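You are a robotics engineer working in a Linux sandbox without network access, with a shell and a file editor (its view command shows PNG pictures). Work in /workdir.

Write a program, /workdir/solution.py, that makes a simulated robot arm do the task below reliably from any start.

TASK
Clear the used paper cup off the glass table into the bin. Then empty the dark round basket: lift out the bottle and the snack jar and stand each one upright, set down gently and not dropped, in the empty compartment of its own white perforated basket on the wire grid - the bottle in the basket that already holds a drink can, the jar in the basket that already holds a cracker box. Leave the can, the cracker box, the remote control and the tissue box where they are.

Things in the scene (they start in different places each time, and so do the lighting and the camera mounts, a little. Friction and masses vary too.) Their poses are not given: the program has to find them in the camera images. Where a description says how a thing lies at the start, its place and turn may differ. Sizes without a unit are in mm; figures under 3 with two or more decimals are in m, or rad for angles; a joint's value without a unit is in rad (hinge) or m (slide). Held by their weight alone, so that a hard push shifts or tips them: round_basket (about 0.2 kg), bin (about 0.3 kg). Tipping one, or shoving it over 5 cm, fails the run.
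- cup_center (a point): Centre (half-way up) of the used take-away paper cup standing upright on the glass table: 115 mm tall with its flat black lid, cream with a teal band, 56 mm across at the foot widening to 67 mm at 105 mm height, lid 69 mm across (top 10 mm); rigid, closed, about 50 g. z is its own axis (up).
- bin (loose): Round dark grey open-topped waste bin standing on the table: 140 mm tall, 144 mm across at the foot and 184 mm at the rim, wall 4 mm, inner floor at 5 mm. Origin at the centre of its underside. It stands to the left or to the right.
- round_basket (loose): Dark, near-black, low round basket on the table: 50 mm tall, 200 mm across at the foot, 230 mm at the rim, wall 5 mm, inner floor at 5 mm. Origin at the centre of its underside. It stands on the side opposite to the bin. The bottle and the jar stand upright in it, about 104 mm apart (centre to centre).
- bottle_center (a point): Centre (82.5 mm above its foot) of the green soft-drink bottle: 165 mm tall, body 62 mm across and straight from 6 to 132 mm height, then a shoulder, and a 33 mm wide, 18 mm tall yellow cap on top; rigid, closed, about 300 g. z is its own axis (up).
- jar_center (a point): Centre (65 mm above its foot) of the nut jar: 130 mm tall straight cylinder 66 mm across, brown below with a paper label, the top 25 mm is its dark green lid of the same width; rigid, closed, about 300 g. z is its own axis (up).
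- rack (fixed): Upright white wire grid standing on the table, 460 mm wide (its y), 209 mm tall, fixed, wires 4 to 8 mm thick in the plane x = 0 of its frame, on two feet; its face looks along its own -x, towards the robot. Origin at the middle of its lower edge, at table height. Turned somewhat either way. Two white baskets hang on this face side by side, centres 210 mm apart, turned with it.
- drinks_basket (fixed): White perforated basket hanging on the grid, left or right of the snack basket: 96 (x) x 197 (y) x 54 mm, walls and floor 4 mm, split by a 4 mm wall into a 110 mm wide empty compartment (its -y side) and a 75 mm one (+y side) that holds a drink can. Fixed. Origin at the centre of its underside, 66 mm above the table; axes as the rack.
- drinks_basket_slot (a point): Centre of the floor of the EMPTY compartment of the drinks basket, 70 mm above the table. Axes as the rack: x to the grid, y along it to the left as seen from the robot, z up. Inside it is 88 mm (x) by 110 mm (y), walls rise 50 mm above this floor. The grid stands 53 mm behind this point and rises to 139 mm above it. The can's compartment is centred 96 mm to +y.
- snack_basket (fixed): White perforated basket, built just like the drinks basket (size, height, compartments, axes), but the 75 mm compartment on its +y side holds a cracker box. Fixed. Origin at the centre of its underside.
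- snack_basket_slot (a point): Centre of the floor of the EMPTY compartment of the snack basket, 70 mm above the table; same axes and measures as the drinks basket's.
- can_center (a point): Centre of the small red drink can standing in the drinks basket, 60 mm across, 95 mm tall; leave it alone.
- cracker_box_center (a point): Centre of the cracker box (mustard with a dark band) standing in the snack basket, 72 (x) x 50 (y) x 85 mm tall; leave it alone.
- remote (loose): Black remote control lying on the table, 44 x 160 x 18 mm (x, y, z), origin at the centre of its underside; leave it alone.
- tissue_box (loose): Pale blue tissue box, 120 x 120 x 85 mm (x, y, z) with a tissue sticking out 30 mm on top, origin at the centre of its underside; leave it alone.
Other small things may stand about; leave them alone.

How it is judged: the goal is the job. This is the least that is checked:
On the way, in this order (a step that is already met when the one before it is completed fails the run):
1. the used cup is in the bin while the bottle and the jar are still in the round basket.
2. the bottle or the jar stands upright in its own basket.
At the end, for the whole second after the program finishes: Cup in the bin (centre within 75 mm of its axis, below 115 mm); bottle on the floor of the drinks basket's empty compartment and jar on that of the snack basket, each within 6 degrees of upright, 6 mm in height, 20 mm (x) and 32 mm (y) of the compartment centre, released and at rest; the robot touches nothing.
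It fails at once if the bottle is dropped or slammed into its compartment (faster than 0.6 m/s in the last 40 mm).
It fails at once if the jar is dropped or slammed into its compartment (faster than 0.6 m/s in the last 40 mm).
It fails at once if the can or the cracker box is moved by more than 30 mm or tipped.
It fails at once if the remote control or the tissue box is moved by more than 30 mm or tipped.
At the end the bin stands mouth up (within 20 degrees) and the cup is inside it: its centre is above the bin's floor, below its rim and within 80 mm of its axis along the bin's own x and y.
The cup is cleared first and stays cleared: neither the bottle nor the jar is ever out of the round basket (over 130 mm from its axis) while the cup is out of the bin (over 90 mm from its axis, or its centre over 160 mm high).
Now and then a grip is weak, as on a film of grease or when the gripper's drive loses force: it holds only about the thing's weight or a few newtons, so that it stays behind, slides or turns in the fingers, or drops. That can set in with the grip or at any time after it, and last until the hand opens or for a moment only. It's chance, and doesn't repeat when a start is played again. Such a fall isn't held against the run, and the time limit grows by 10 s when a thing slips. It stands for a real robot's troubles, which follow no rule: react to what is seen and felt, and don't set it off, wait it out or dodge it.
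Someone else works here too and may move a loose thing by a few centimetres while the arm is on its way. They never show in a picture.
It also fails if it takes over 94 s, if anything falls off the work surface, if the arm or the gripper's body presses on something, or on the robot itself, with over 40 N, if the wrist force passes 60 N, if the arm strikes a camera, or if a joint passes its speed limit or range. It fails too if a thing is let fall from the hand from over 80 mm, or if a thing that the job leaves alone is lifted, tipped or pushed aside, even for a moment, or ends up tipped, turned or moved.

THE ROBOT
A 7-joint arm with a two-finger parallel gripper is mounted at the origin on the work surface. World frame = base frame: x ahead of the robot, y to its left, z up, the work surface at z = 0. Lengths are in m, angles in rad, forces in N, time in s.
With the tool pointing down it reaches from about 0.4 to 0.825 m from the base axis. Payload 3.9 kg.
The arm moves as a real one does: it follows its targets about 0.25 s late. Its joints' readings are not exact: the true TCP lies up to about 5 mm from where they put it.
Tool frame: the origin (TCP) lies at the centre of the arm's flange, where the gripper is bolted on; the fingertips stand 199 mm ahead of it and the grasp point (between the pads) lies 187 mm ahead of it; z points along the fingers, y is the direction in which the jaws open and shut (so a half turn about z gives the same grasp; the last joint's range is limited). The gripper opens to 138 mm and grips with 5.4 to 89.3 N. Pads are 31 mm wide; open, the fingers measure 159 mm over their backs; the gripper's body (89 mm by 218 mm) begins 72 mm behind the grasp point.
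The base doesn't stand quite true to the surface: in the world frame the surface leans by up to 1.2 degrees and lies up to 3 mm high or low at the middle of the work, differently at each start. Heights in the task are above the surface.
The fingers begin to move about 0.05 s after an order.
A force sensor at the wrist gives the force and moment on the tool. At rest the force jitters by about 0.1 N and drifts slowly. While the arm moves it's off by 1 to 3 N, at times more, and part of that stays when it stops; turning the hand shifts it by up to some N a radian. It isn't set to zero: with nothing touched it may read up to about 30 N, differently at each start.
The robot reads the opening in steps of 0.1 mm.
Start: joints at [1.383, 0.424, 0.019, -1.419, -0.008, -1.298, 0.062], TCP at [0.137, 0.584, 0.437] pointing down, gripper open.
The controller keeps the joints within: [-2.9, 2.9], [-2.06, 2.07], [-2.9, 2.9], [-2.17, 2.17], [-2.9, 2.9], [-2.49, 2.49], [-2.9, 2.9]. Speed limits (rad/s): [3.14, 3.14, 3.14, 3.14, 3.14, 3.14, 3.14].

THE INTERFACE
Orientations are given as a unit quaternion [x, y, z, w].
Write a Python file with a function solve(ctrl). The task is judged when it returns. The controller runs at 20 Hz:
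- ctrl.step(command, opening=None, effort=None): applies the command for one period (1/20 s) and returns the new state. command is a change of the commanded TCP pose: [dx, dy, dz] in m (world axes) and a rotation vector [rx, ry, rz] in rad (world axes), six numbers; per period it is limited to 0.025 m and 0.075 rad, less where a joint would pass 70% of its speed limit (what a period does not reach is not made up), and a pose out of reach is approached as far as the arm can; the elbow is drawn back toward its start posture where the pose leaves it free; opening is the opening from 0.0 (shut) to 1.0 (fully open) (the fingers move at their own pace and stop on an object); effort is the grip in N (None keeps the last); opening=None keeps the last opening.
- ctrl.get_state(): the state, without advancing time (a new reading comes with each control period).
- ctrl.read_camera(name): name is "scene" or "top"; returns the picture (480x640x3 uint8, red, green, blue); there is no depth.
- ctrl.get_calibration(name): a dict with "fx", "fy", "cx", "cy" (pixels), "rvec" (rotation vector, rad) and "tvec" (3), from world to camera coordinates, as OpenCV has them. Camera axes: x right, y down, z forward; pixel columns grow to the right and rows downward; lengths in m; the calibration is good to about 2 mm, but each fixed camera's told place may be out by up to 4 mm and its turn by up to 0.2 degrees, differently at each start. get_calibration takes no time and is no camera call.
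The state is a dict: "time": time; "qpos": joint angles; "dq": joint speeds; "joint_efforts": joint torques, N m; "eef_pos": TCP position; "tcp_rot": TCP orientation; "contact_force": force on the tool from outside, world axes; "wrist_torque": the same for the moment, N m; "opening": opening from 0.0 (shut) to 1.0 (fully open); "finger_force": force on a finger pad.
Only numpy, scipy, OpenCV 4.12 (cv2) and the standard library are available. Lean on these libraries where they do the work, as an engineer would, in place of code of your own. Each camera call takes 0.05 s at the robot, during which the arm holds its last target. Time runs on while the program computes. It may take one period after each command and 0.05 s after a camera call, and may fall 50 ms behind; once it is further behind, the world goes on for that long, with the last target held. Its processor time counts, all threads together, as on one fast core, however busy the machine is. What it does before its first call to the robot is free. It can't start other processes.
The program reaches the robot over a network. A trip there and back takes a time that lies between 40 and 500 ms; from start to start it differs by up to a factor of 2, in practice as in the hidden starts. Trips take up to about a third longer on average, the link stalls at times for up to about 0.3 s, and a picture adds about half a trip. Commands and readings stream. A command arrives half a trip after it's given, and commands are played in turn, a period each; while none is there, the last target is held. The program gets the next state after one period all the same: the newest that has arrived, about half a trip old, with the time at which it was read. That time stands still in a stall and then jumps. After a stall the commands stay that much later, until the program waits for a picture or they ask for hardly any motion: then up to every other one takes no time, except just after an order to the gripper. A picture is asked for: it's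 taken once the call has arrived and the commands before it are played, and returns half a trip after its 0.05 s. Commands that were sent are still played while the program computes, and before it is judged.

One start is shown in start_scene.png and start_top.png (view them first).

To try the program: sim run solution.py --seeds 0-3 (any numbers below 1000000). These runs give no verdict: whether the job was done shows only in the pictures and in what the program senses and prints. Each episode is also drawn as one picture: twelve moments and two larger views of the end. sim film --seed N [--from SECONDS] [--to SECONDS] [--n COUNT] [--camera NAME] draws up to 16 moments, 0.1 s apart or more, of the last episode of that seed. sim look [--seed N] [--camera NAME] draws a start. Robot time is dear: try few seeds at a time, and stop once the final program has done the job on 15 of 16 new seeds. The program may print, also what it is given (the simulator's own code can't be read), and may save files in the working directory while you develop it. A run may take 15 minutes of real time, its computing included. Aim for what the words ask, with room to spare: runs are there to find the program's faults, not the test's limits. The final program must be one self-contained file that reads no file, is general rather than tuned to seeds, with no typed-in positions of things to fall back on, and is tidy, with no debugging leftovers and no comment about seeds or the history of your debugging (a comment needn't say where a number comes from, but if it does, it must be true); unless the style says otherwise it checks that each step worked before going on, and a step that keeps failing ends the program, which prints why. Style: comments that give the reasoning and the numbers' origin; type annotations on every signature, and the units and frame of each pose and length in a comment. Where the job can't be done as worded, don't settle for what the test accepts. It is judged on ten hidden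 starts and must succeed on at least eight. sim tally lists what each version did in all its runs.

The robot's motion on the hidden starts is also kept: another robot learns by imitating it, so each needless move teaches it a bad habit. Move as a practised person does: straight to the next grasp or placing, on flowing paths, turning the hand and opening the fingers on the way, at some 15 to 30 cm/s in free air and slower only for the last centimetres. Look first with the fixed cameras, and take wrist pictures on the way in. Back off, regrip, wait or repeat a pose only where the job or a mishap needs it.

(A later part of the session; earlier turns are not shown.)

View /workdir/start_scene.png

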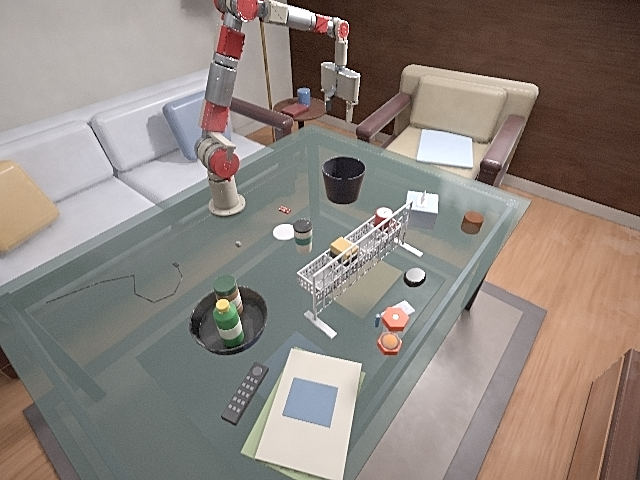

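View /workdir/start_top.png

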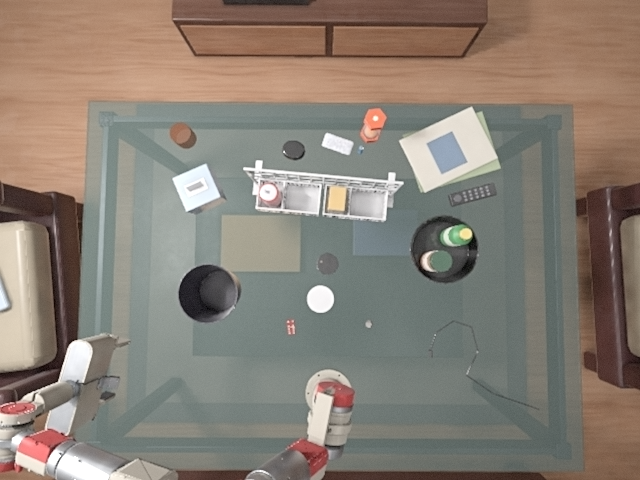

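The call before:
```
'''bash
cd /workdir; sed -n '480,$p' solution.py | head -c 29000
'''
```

```text
    """What is known about the table, kept up to date from pictures."""

    def __init__(self, top: View, scene: View) -> None:
        """Survey the table from the first two pictures."""
        views = (top, scene)
        racks = find_rack(top, scene)
        for view, rack in zip(views, racks):
            view.hide(rack.to_world(corners(box)) for box in RACK_SOLIDS)
        # Until the surface's lean is known the views differ by up to 2 cm, so each is fitted by itself.
        pairs: dict[Shape, tuple[Thing, Thing]] = {}

        def sight(shape: Shape, feet: Iterable[Array]) -> Array:
            """Fit a shape in the tiles round `feet` (m, world frame); returns the point of z = 0 below it."""
            found = [fit([top], t, 0.004) for t in candidates([top], (Thing(shape, foot) for foot in feet), 0.007, 3)]
            pairs[shape] = max(((t, fit([scene], t, 0.02)) for t in found), key=lambda p: p[0].score + p[1].score)
            return pairs[shape][0].foot * [1, 1, 0]

        # The two dark containers look alike, so the unmistakable bottle tells which is the round basket.
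        basket = sight(BASKET, [sight(BOTTLE, TILES + FLOOR * UP)])
        sight(JAR, [basket + FLOOR * UP])
        sight(BIN, [tile for tile in TILES if level_distance(tile, basket) > 0.2])
        landmark = (BASKET_X, 0.0, CRACKER_TOP)  # rack frame: amid the wires that were fitted
        cameras, self.plane = adjust([view.camera for view in views], np.array(
            [[pair[i].at(0.8 * shape.height) for shape, pair in pairs.items()] + [racks[i].to_world(landmark)]
             for i in (0, 1)]))
        ray = racks[0].to_world(landmark) - top.camera.eye  # the rack goes where the corrected top view puts it
        ray = cameras[0].rotation.T @ top.camera.rotation @ ray
        height = CRACKER_TOP + table_height(self.plane, racks[0].origin)
        seen = cameras[0].eye + ray * (height - cameras[0].eye[2]) / ray[2]
        self.rack = Rack(racks[0].origin + seen - racks[0].to_world(landmark), racks[0].yaw)
        self.cameras = dict(zip(("top", "scene"), cameras))
        top.camera, scene.camera = cameras

        self.things = {shape: replace(pair[0], foot=pair[0].foot + table_height(self.plane, pair[0].foot) * UP)
                       for shape, pair in pairs.items()}
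        for shape, thing in self.things.items():
            self.things[shape] = fit(self.unmask(views, thing), thing, 0.008)
        self.things[CUP] = self.find_standing(views, CUP)
        for thing in self.things.values():
            if thing.score < GLIMPSED:
                raise Failure(f"the {thing.shape.name} is not to be found in the pictures")
        self.sightings: dict[Shape, tuple[Thing, Thing]] = {}
        for thing in self.things.values():
            self.remember(thing, scene)
        self.overview = top

        boxes = self.rack.to_world([(BASKET_X, y + FILLED_Y, CRACKER_TOP) for y in BASKET_YS])
        snack = int(colour_match(top.sample(top.lab, boxes, square(0.015, 0.005)), CRACKER_COLOUR).mean(1).argmax())
        self.slots = {shape: self.rack.to_world((BASKET_X, BASKET_YS[i] + SLOT_Y, SLOT_FLOOR))
                      for shape, i in ((JAR, snack), (BOTTLE, 1 - snack))}

    def on_table(self, point: Array) -> Array:
        """The point of the surface (m, world frame) below a world point."""
        return np.append(point[:2], table_height(self.plane, point))

    def goal(self, shape: Shape) -> Array:
        """Where the foot of the cup, the bottle or the jar belongs (m, world frame)."""
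        return self.things[BIN].at(FLOOR) if shape is CUP else self.slots[shape]

    def is_done(self, shape: Shape) -> bool:
        """Whether the thing, as last seen or felt, is where it belongs."""
        thing, goal = self.things[shape], self.goal(shape)
        if shape is CUP:
            return level_distance(thing.centre, goal) < 0.06 and thing.centre[2] - goal[2] < 0.1
        return thing.upright and level_distance(thing.foot, goal) < 0.032 and abs(thing.foot[2] - goal[2]) < 0.015

    def others(self, shape: Shape) -> list[Array]:
        """The hulls (m, world frame) of the cup, the bottle and the jar, except the given one."""
        return [thing.hull() for thing in self.things.values() if thing.shape in ORDER and thing.shape is not shape]

    def unmask(self, views: Sequence[View], thing: Thing, hand: Sequence[Array] = ()) -> Sequence[View]:
        """The views, set to ignore whatever stands between their camera and the thing."""
        solids = [self.rack.to_world(corners(box)) for box in RACK_SOLIDS] + self.others(thing.shape) + list(hand)
        for view in views:
            depth = np.linalg.norm(thing.at(0.7 * thing.shape.height) - view.camera.eye)
            view.hide(solid for solid in solids if np.linalg.norm(solid.mean(0) - view.camera.eye) < depth)
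        return views

    def find_standing(self, views: Sequence[View], shape: Shape) -> Thing:
        """The best match of a shape standing anywhere on the table."""
        for view in views:
            view.hide([self.rack.to_world(corners(box)) for box in RACK_SOLIDS] + self.others(shape))
        found = candidates(views, (Thing(shape, self.on_table(tile)) for tile in TILES), 0.007, 3)
        found = [replace(thing, foot=self.support(thing.foot)) for thing in found]
        return max((fit(self.unmask(views, thing), thing, 0.008) for thing in found), key=lambda t: t.score)

    def support(self, point: Array) -> Array:
        """The point (m, world frame) of the surface, or of a container's floor, below a world point."""
        inside = any(level_distance(point, self.things[shape].foot) < shape.radius for shape in (BIN, BASKET))
        return self.on_table(point) + FLOOR * inside * UP

    def remember(self, thing: Thing, scene: View) -> None:
        """Keep a thing found with both cameras, and how it looks to the scene camera alone."""
        self.things[thing.shape] = thing
        self.sightings[thing.shape] = (thing, fit(self.unmask([scene], thing), thing, 0.0))

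    def track(self, scene: View, shape: Shape, hand: Sequence[Array]) -> bool:
        """Follow a thing that may have been shifted a few centimetres; the hand hides it from above.

        False if it matches much worse than it did in this view, where it may always have been half hidden.
        """
        surveyed, before = self.sightings[shape]
        views = self.unmask([scene], before, hand)
        here, best = fit(views, before, 0.0), fit(views, before, 0.06)
        now = best if best.score > max(here.score + 0.03, GLIMPSED - 0.05) else here
        if now.score < 0.7 * before.score:
            return False
        # Taking the shift cancels this view's own error. A very small one is only the fit's scatter.
        shift = now.foot - before.foot
        self.things[shape] = replace(surveyed, foot=surveyed.foot + shift * (np.linalg.norm(shift) > 0.008))
        return True

    def shows(self, scene: View, shape: Shape, hand: Sequence[Array]) -> bool:
        """Whether the picture shows a thing where it was put down."""
        thing = self.things[shape]
        return fit(self.unmask([scene], thing, hand), thing, 0.012).score > GLIMPSED

    def find_containers(self, top: View, scene: View, hand: Sequence[Array]) -> None:
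        """Find the bin and the round basket anew, near where they were."""
        for container in (self.things[BIN], self.things[BASKET]):
            seen = fit(self.unmask((top, scene), container, hand), container, 0.08)
            if seen.score > SEEN:
                self.remember(seen, scene)

    def search(self, top: View, scene: View, shape: Shape) -> None:
        """Find a thing that was lost, wherever and however it now stands or lies."""
        views = (top, scene)
        at_goal = Thing(shape, self.goal(shape))
        found = [fit(self.unmask(views, at_goal), at_goal, 0.032), self.find_standing(views, shape)]
        if max(thing.score for thing in found) < CERTAIN:
            top.hide(self.others(shape))
            scene.hide([self.rack.to_world(corners(box)) for box in RACK_SOLIDS] + self.others(shape))
            found.append(find_fallen(views, shape, np.array([self.on_table(tile) for tile in TILES])))
        best = max(found, key=lambda t: t.score)
        if best.score < SEEN:
            raise Failure(f"the {shape.name} is lost: it is not to be found in the pictures")
        self.remember(best, scene)

    def obstacles(self, points: Array, skip: Shape | None) -> list[tuple[Array, float, Shape | None]]:
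        """Every obstacle as a pillar: the points' level distances (m) from it, its top's z, and its shape."""
        pillars: list[tuple[Array, float, Shape | None]] = []
        local = self.rack.to_local(points.reshape(-1, 3)).reshape(points.shape)
        for low, high in RACK_SOLIDS + [GRID]:
            outside = np.maximum(np.maximum(low - local, local - high), 0)[..., :2]
            pillars.append((np.linalg.norm(outside, axis=-1), self.rack.origin[2] + high[2], None))
        for shape, thing in self.things.items():
            if shape is not skip:
                spine = np.linspace(thing.foot, thing.at(shape.height), 1 if thing.upright else 6)
                distance = np.linalg.norm(points[..., None, :2] - spine[:, :2], axis=-1).min(-1) - shape.radius
                pillars.append((distance, thing.hull()[:, 2].max(), shape))
        return pillars

    def roomiest(self, options: Sequence[Grasp], shape: Shape, extra: Array = np.empty((0, 3))) -> Grasp:
        """The option that best trades its cost against room for the hand and for `extra` points (m, tool axes)."""
        points = np.array([g.point + g.rotation.apply(np.vstack([hand_points(g.opening), extra])) for g in options])
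        rooms = np.full(len(options), 0.022)  # more room than this is of no use
        for gap, top, other in self.obstacles(points, shape):
            if other is BASKET and level_distance(self.things[shape].centre, self.things[BASKET].foot) < BASKET.radius:
                # For a thing inside it, only its wall is in the way.
                gap = np.abs(gap + 0.005) - 0.005
            rooms = np.minimum(rooms, np.hypot(np.maximum(gap, 0), np.maximum(points[..., 2] - top, 0)).min(1))
        best = int(np.argmax(rooms - [g.cost for g in options] - (rooms < 0.004)))
        if rooms[best] < 0.004:
            raise Failure(f"there is no room for the hand round the {shape.name}")
        return options[best]

    def choose_grasp(self, shape: Shape) -> Grasp:
        """How to grip a thing as it now stands or lies."""
        thing = self.things[shape]
        opening = 2 * (shape.radius + APPROACH_GAP)
        if thing.upright:
            # Jaws along the rack need no turn later, and an error that the cameras make at both the
            # pick and the slot then cancels in the slot's narrow direction.
            openings = [(opening, 0.004)] + [(2 * (shape.radius + WIDE_GAP), 0.0)] * (shape is CUP)
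            options = [Grasp(thing.at(shape.grip + higher), pointing_down(self.rack.yaw + turn), width,
                             cost + 0.01 * abs(turn) + 0.7 * higher)
                       for turn, higher, (width, cost) in product(np.radians(np.arange(-90, 91, 6)), (0, 0.008), openings)]
            return self.roomiest(options, shape)
        # The fingers lean toward the foot of a fallen bottle or jar, so that the turn which stands it up
        # is shared between the pick and the set-down. Rolling the hand lifts its body over a neighbour.
        best_lean, yaw, options = 0.0 if shape is CUP else np.pi / 4, bearing(thing.axis), []
        for lean, roll, flip, along in product(np.radians((-20, 0, 20, 35, 45)), np.radians((0, -12, 12, -22, 22)),
                                               (0.0, np.pi), (0.012, -0.01, 0.03)):
            rotation = (Rotation.from_rotvec(roll * thing.axis) * Rotation.from_rotvec(lean * heading(yaw + np.pi / 2))
                        * pointing_down(yaw + flip))
            width = opening - 0.016 * (roll != 0)
            point = thing.at(shape.height / 2 + along)
            lowest = point[2] + rotation.apply(hand_points(width))[:, 2].min() - self.support(point)[2]
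            shallower = max(0.0, 0.005 - lowest)  # keeps the lower fingertip off the table
            cost = awkwardness(point, rotation) + 0.02 * (abs(lean - best_lean) + abs(roll)) + 0.1 * abs(along - 0.012)
            if shallower < 0.009:  # the pads must still reach the widest part
                options.append(Grasp(point + shallower * UP, rotation, width, cost))
        return self.roomiest(options, shape)

    def choose_rest(self, load: Thing, now: Rotation) -> Grasp:
        """Where and how to put down a fallen bottle or jar (in tool axes) that is held at orientation `now`.

        It is stood up if the hand then leans by no more than 57 degrees. Otherwise it is laid where a
        better grasp has room.
        """
        stand = load.axis[2] < -np.cos(np.radians(57))
        jaws = np.array([0.0, 1.0, 0.0])
        side = -np.sign(load.axis[0])  # with the axis along world x, this way round the fingers point down
        base = Rotation.align_vectors([UP if stand else heading(0), side * jaws], [load.axis, jaws])[0]
        height = load.shape.height / 2 if stand else load.shape.radius
        opening = 2 * (load.shape.radius + APPROACH_GAP)
        regrasp = base.inv() * Rotation.from_rotvec(np.pi / 4 * jaws) * pointing_down((side > 0) * np.pi)  # tool axes
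        extra = load.hull() if stand else np.vstack([load.hull(), regrasp.apply(hand_points(opening))])
        options = []
        for radius, angle in product((0.42, 0.46, 0.5), np.arange(-1.0, 1.01, 0.125)):
            spot = self.on_table(radius * heading(angle))
            lightness = self.overview.sample(self.overview.lab, spot[None], square(height if stand else 0.06, 0.01))[..., 0]
            clutter = 0.0002 * max(0.0, np.ptp(lightness) - 40)  # bare glass is even in tone
            for turn in np.arange(12) * np.pi / 6:
                rotation = Rotation.from_rotvec(turn * UP) * base
                point = spot + height * UP - rotation.apply(load.centre)
                cost = awkwardness(point, rotation) + (0.0 if stand else awkwardness(point, rotation * regrasp))
                cost += 0.003 * (rotation * now.inv()).magnitude() + 0.01 * level_distance(spot, self.things[load.shape].foot)
                options.append(Grasp(point, rotation, opening, cost + clutter))
        return self.roomiest(options, load.shape, extra)

    def headroom(self, points: Array, skip: Shape | None) -> Array:
        """How far (m) each row of world points must rise to top the obstacles below and beside it."""
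        rise = (table_height(self.plane, points) - points[..., 2]).max(-1)
        for gap, top, shape in self.obstacles(points, skip):
            near = gap < (0.035 if shape else 0.010)  # a loose thing may have been shifted unseen
            rise = np.maximum(rise, np.where(near, top - points[..., 2], -np.inf).max(-1))
        return rise


# --------------------------------------------------------------------------- moving

PERIOD = 0.05  # s
START_TCP = np.array([0.137, 0.584, 0.437])  # m, world frame
CRUISE, ACCELERATION = 0.28, 0.7  # m/s, m/s^2
PATH_STEP = 0.002  # m between the samples of a path
INNER_REACH = 0.42  # m from the base axis: just outside the arm's 0.4 m
# A path's rows are the grasp point (m, world frame) and the turn made so far, times this lever (m/rad).
# One speed along it thus limits moving and turning alike.
LEVER = 0.2


def resample(path: Array) -> Array:
    """A path's rows at even steps along it."""
    length = np.append(0, np.cumsum(np.linalg.norm(np.diff(path, axis=0), axis=1) + 1e-9))
    steps = np.linspace(0, length[-1], max(3, int(length[-1] / PATH_STEP)))
    return np.column_stack([np.interp(steps, length, column) for column in path.T])


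def rounded(path: Array, radius: float) -> Array:
    """A path resampled, with its corners smoothed over about `radius` (m) and its ends kept."""
    path = resample(path)
    pad = int(4 * radius / PATH_STEP) + 1
    padded = np.pad(path, ((pad, pad), (0, 0)), mode="reflect", reflect_type="odd")
    return resample(gaussian_filter1d(padded, radius / PATH_STEP, axis=0)[pad:-pad])


def upper_hull(heights: Array) -> Array:
    """The taut string over evenly spaced heights (m): the shortest way over them."""
    index = np.arange(len(heights))
    points = np.vstack([np.column_stack([index, heights]), [(0, -1), (index[-1], -1)]])
    knots = np.sort([i for i in ConvexHull(points).vertices if i < len(heights)])
    return np.interp(index, knots, heights[knots])


def timed(path: Array, limit: Array | float) -> Array:
    """The rows of an evenly sampled path to command period by period, from rest to rest.

    `limit` (m/s) caps the speed, over all or at each sample.
    """
    step = max(np.linalg.norm(path[1] - path[0]), 1e-6)
    curvature = np.linalg.norm(np.gradient(np.gradient(path, axis=0), axis=0), axis=1) / step ** 2
    speed = np.minimum(limit, np.sqrt(ACCELERATION / (curvature + 1e-6)))
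    speed[[0, -1]] = 0
    for order in (speed, speed[::-1]):
        for i in range(1, len(order)):
            order[i] = min(order[i], np.sqrt(order[i - 1] ** 2 + 2 * ACCELERATION * step))
    times = np.append(0, np.cumsum(2 * step / (speed[1:] + speed[:-1])))
    ticks = np.linspace(0, times[-1], int(np.ceil(times[-1] / PERIOD)) + 1)[1:]
    return np.column_stack([np.interp(ticks, times, column) for column in path.T])


def never() -> bool:
    """The condition for a move or a wait that is to run its full length."""
    return False


class Arm:
    """The robot, commanded by the pose of its grasp point (m, world frame)."""

    def __init__(self, ctrl: Any) -> None:
        self.ctrl = ctrl
        self.state = ctrl.get_state()
        # Commands add to the commanded pose. That starts as the task states it, whereas joint
        # friction holds the first reading up to 9 mm away.
        self.position = START_TCP - GRASP_REACH * UP  # as last commanded
        self.rotation = pointing_down(bearing(self.measured()[1].apply([1, 0, 0])))
        self.opening = FULL_OPENING  # m, as last commanded
        self.wrenches = deque([self.wrench()] * 14, maxlen=14)

    def measured(self) -> tuple[Array, Rotation]:
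        """The grasp point (m) and the tool's orientation in the world frame, as last read."""
        rotation = Rotation.from_quat(self.state["tcp_rot"])
        return self.state["eef_pos"] + rotation.apply(GRASP_REACH * UP), rotation

    @property
    def width(self) -> float:
        """The opening (m) as last read."""
        return self.state["opening"] * FULL_OPENING

    def wrench(self) -> Array:
        """The wrist's force (N) and moment (N m) in world axes, as last read."""
        return np.append(self.state["contact_force"], self.state["wrist_torque"])

    def push(self) -> Array:
        """How the wrist force (N, world axes) differs from that 0.2 to 0.7 s ago; its zero wanders."""
        return (self.wrench() - np.median(list(self.wrenches)[:-4], axis=0))[:3]

    def solids(self) -> list[Array]:
        """The corners (m, world frame) of the fingers and of the body."""
        position, rotation = self.measured()
        return [position + rotation.apply(corners(box)) for box in hand_boxes(self.width)]

    def step(self, position: Array, rotation: Rotation) -> None:
        """Command a pose (m, world frame) for one period."""
        shift = position - self.position - rotation.apply(GRASP_REACH * UP) + self.rotation.apply(GRASP_REACH * UP)
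        command = np.append(shift, (rotation * self.rotation.inv()).as_rotvec())
        self.state = self.ctrl.step(command, opening=self.opening / FULL_OPENING, effort=GRIP)
        self.position, self.rotation = position, rotation
        self.wrenches.append(self.wrench())

    def wait(self, until: Callable[[], bool], seconds: float) -> bool:
        """Hold still until a condition is met; False if `seconds` pass first."""
        for _ in range(round(seconds / PERIOD)):
            if until():
                return True
            self.step(self.position, self.rotation)
        return until()

    def turn_to(self, rotation: Rotation) -> float:
        """The turn from the commanded orientation to another (world frame), as a path counts it (m)."""
        return LEVER * (rotation * self.rotation.inv()).magnitude()

    def follow(self, path: Array, rotation: Rotation, limit: Array | float, stop: Callable[[], bool]) -> bool:
        """Run along a path at up to `limit` (m/s), turning to `rotation`; False if `stop` cut it short."""
        turning = Slerp([0, 1], Rotation.concatenate([self.rotation, rotation]))
        for row in timed(path, limit):
            self.step(row[:3], turning(np.clip((row[3] + 1e-9) / (path[-1, 3] + 1e-9), 0, 1)))
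            if stop():
                return False
        return True

    def descent(self, goal: Array, rotation: Rotation) -> Array:
        """The path to a pose (m, world frame) below or above the hand; a level correction comes first."""
        turn = self.turn_to(rotation)
        return rounded(np.array([[*self.position, 0], [*goal[:2], self.position[2], turn], [*goal, turn]]), 0.007)

    def yield_to_contact(self, lift: float) -> None:
        """Take back the commands that ran on past a contact, and rise by `lift` (m) from where it was."""
        rise = self.measured()[0][2] + lift - self.position[2]
        periods = int(abs(rise) / 0.02) + 1  # within the limit of 0.025 m a period
        for _ in range(periods):
            self.step(self.position + rise / periods * UP, self.rotation)

    def contact_side(self, depth: float) -> Array:
        """Level unit vector (world axes) toward a contact just made, `depth` (m) below the TCP."""
        wrenches = np.array(self.wrenches)
        fx, fy, _, mx, my, _ = wrenches[wrenches[:, 2].argmax()] - wrenches[0]
        return heading(bearing(np.array([-my - depth * fx, mx - depth * fy])))  # from moment = lever x force

    def resync(self) -> None:
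        """Come to rest; if the commanded pose was not reached, take the reading for it, as the robot does."""
        self.wait(never, 0.5)
        self.wait(lambda: np.abs(self.state["dq"]).max() < 0.08, 1.0)
        position, rotation = self.measured()
        if np.linalg.norm(position - self.position) + self.turn_to(rotation) > 0.012:
            self.position, self.rotation = position, rotation


# --------------------------------------------------------------------------- the job

TRIES = 6  # grasps of one thing (a fallen one takes up to three), and mishaps in all
EMPTY_MARGIN = 0.035  # m by which the empty hand passes over obstacles
LOADED_MARGIN = 0.055  # m for a carried thing: it can slide down about 50 mm and still be held
FIRM = 0.75 * GRIP  # N on a pad: a sound grip reads within about 1 N of the order
BUMP = 8.0  # N: clear of the 1 to 3 N by which the wrist force is off in motion
TOUCH = 2.5  # N: a thing's weight leaving the wrist, felt while creeping
CREEP = 0.012  # m/s: the arm runs on for about 0.3 s after a touch, at some 5 N/mm


class Job:
    """Sees, moves and checks, one thing after the other."""

    def __init__(self, ctrl: Any) -> None:
        self.ctrl = ctrl
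        self.world = World(*(View(ctrl.read_camera(name), Camera.from_calibration(ctrl.get_calibration(name)))
                             for name in ("top", "scene")))
        self.arm = Arm(ctrl)
        self.load: Thing | None = None  # the held thing, in tool axes about the grasp point
        self.grip_width = 0.0  # m, when the load was gripped
        self.slid = False  # whether the load may have slid down since
        self.unconfirmed: Shape | None = None  # put down, but not yet seen there

    def look(self, name: str) -> View:
        """Take a picture, and the arm's state that goes with it."""
        view = View(self.ctrl.read_camera(name), self.world.cameras[name])
        self.arm.state = self.ctrl.get_state()
        return view

    def check_grip(self) -> None:
        """Note a weakening of the grip, and raise a Slip once the fingers close in."""
        if self.load is None:
            return
        if self.arm.width < self.grip_width - 0.008:
            raise Slip(self.load.shape, "it slipped in the fingers")
        self.slid |= self.arm.state["finger_force"] < FIRM

    def route(self, goal: Array, rotation: Rotation, opening: float, bend: Array | None = None) -> Array:
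        """The shortest smooth path over the obstacles and down to a pose (m, world frame).

        It leaves room for the fingers at `opening` (m) and curves toward `bend` (m, world frame).
        """
        arm, start = self.arm, self.arm.position
        t = np.linspace(0, 1, 60)[:, None]
        bend = (start + goal) / 2 if bend is None else bend
        way = (1 - t) ** 2 * start + 2 * t * (1 - t) * bend + t ** 2 * goal
        radius = np.hypot(way[:, 0], way[:, 1])
        way[:, :2] *= np.maximum(1, min(INNER_REACH, radius[0], radius[-1]) / radius)[:, None]
        share = 3 * t[:, 0] ** 2 - 2 * t[:, 0] ** 3
        turns = Slerp([0, 1], Rotation.concatenate([arm.rotation, rotation]))(share).as_matrix()
        body = np.vstack([hand_points(arm.width), self.load.hull() if self.load else hand_points(opening)])
        rise = self.world.headroom(way[:, None] + body @ turns.transpose(0, 2, 1), self.load and self.load.shape)
        heights = way[:, 2] + rise + (LOADED_MARGIN if self.load else EMPTY_MARGIN)
        heights[[0, -1]] = np.maximum(heights[[0, -1]], (start[2], goal[2]))
        way[:, 2] = upper_hull(heights)
        turn = arm.turn_to(rotation)
        return rounded(np.vstack([[*start, 0], np.column_stack([way, share * turn]), [*goal, turn]]), 0.018)

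    def watch(self, start: Array, shape: Shape) -> None:
        """Raise a Mishap if, in free air on the way from `start` (m, world frame), the load goes or the hand bumps."""
        self.check_grip()
        # At first the hand may still be pressing on what it has gripped or set down.
        if np.linalg.norm(self.arm.measured()[0] - start) > 0.03 and np.linalg.norm(self.arm.push()) > 2.5 * BUMP:
            self.arm.yield_to_contact(0.02)
            raise Mishap(shape, "the hand bumped into something")

    def travel(self, goal: Array, rotation: Rotation, opening: float, shape: Shape) -> None:
        """Move to a pose (m, world frame) for the sake of `shape`; the fingers take `opening` (m) once clear."""
        arm, start = self.arm, self.arm.position

        def on_the_way() -> bool:
            self.watch(start, shape)
            if level_distance(arm.measured()[0], start) > 0.02:
                arm.opening = opening
            return False

        arm.follow(self.route(goal, rotation, opening), rotation, CRUISE, on_the_way)
        arm.opening = opening

    def pick(self, shape: Shape) -> None:
        """Go to a thing, see whether it has been moved meanwhile, and grip it."""
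        arm, world = self.arm, self.world
        grasp = world.choose_grasp(shape)
        # The last picture is taken as late as can be: with the fingertips 20 mm above the thing.
        hover = np.append(grasp.point[:2], world.things[shape].hull()[:, 2].max() + 0.032)
        self.travel(hover, grasp.rotation, grasp.opening, shape)
        if not world.things[shape].upright:
            arm.resync()  # leaning poses lie near the arm's limits
        scene = self.look("scene")
        self.confirm(scene)
        for neighbour in (BASKET, JAR) if shape is BOTTLE else ():
            world.track(scene, neighbour, arm.solids())
        # A fallen thing is mostly hidden by the hand, and both cameras have only just seen it.
        if not world.track(scene, shape, arm.solids()) and world.things[shape].upright:
            raise Mishap(shape, "it is not where it was")
        if level_distance(world.things[shape].centre, hover) > 0.001:
            grasp = world.choose_grasp(shape)
        arm.opening = grasp.opening

        def bumped() -> bool:
            return np.linalg.norm(arm.push()) > BUMP

        def arrived() -> bool:
            # The fingers take long enough to close for the arm to make up its last millimetres.
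            return np.linalg.norm(arm.measured()[0] - grasp.point) < 0.014

        if not (arm.follow(arm.descent(grasp.point, grasp.rotation), grasp.rotation, 0.11, bumped)
                and arm.wait(lambda: arrived() or bumped(), 1.2) and not bumped()):
            arm.yield_to_contact(0.015)
            raise Mishap(shape, "the hand did not get down round it")
        self.grip(world.things[shape])

    def grip(self, thing: Thing) -> None:
        """Close the fingers on a thing (world frame) and check that they hold it squarely and firmly."""
        arm, diameter = self.arm, 2 * thing.shape.radius
        for _
```

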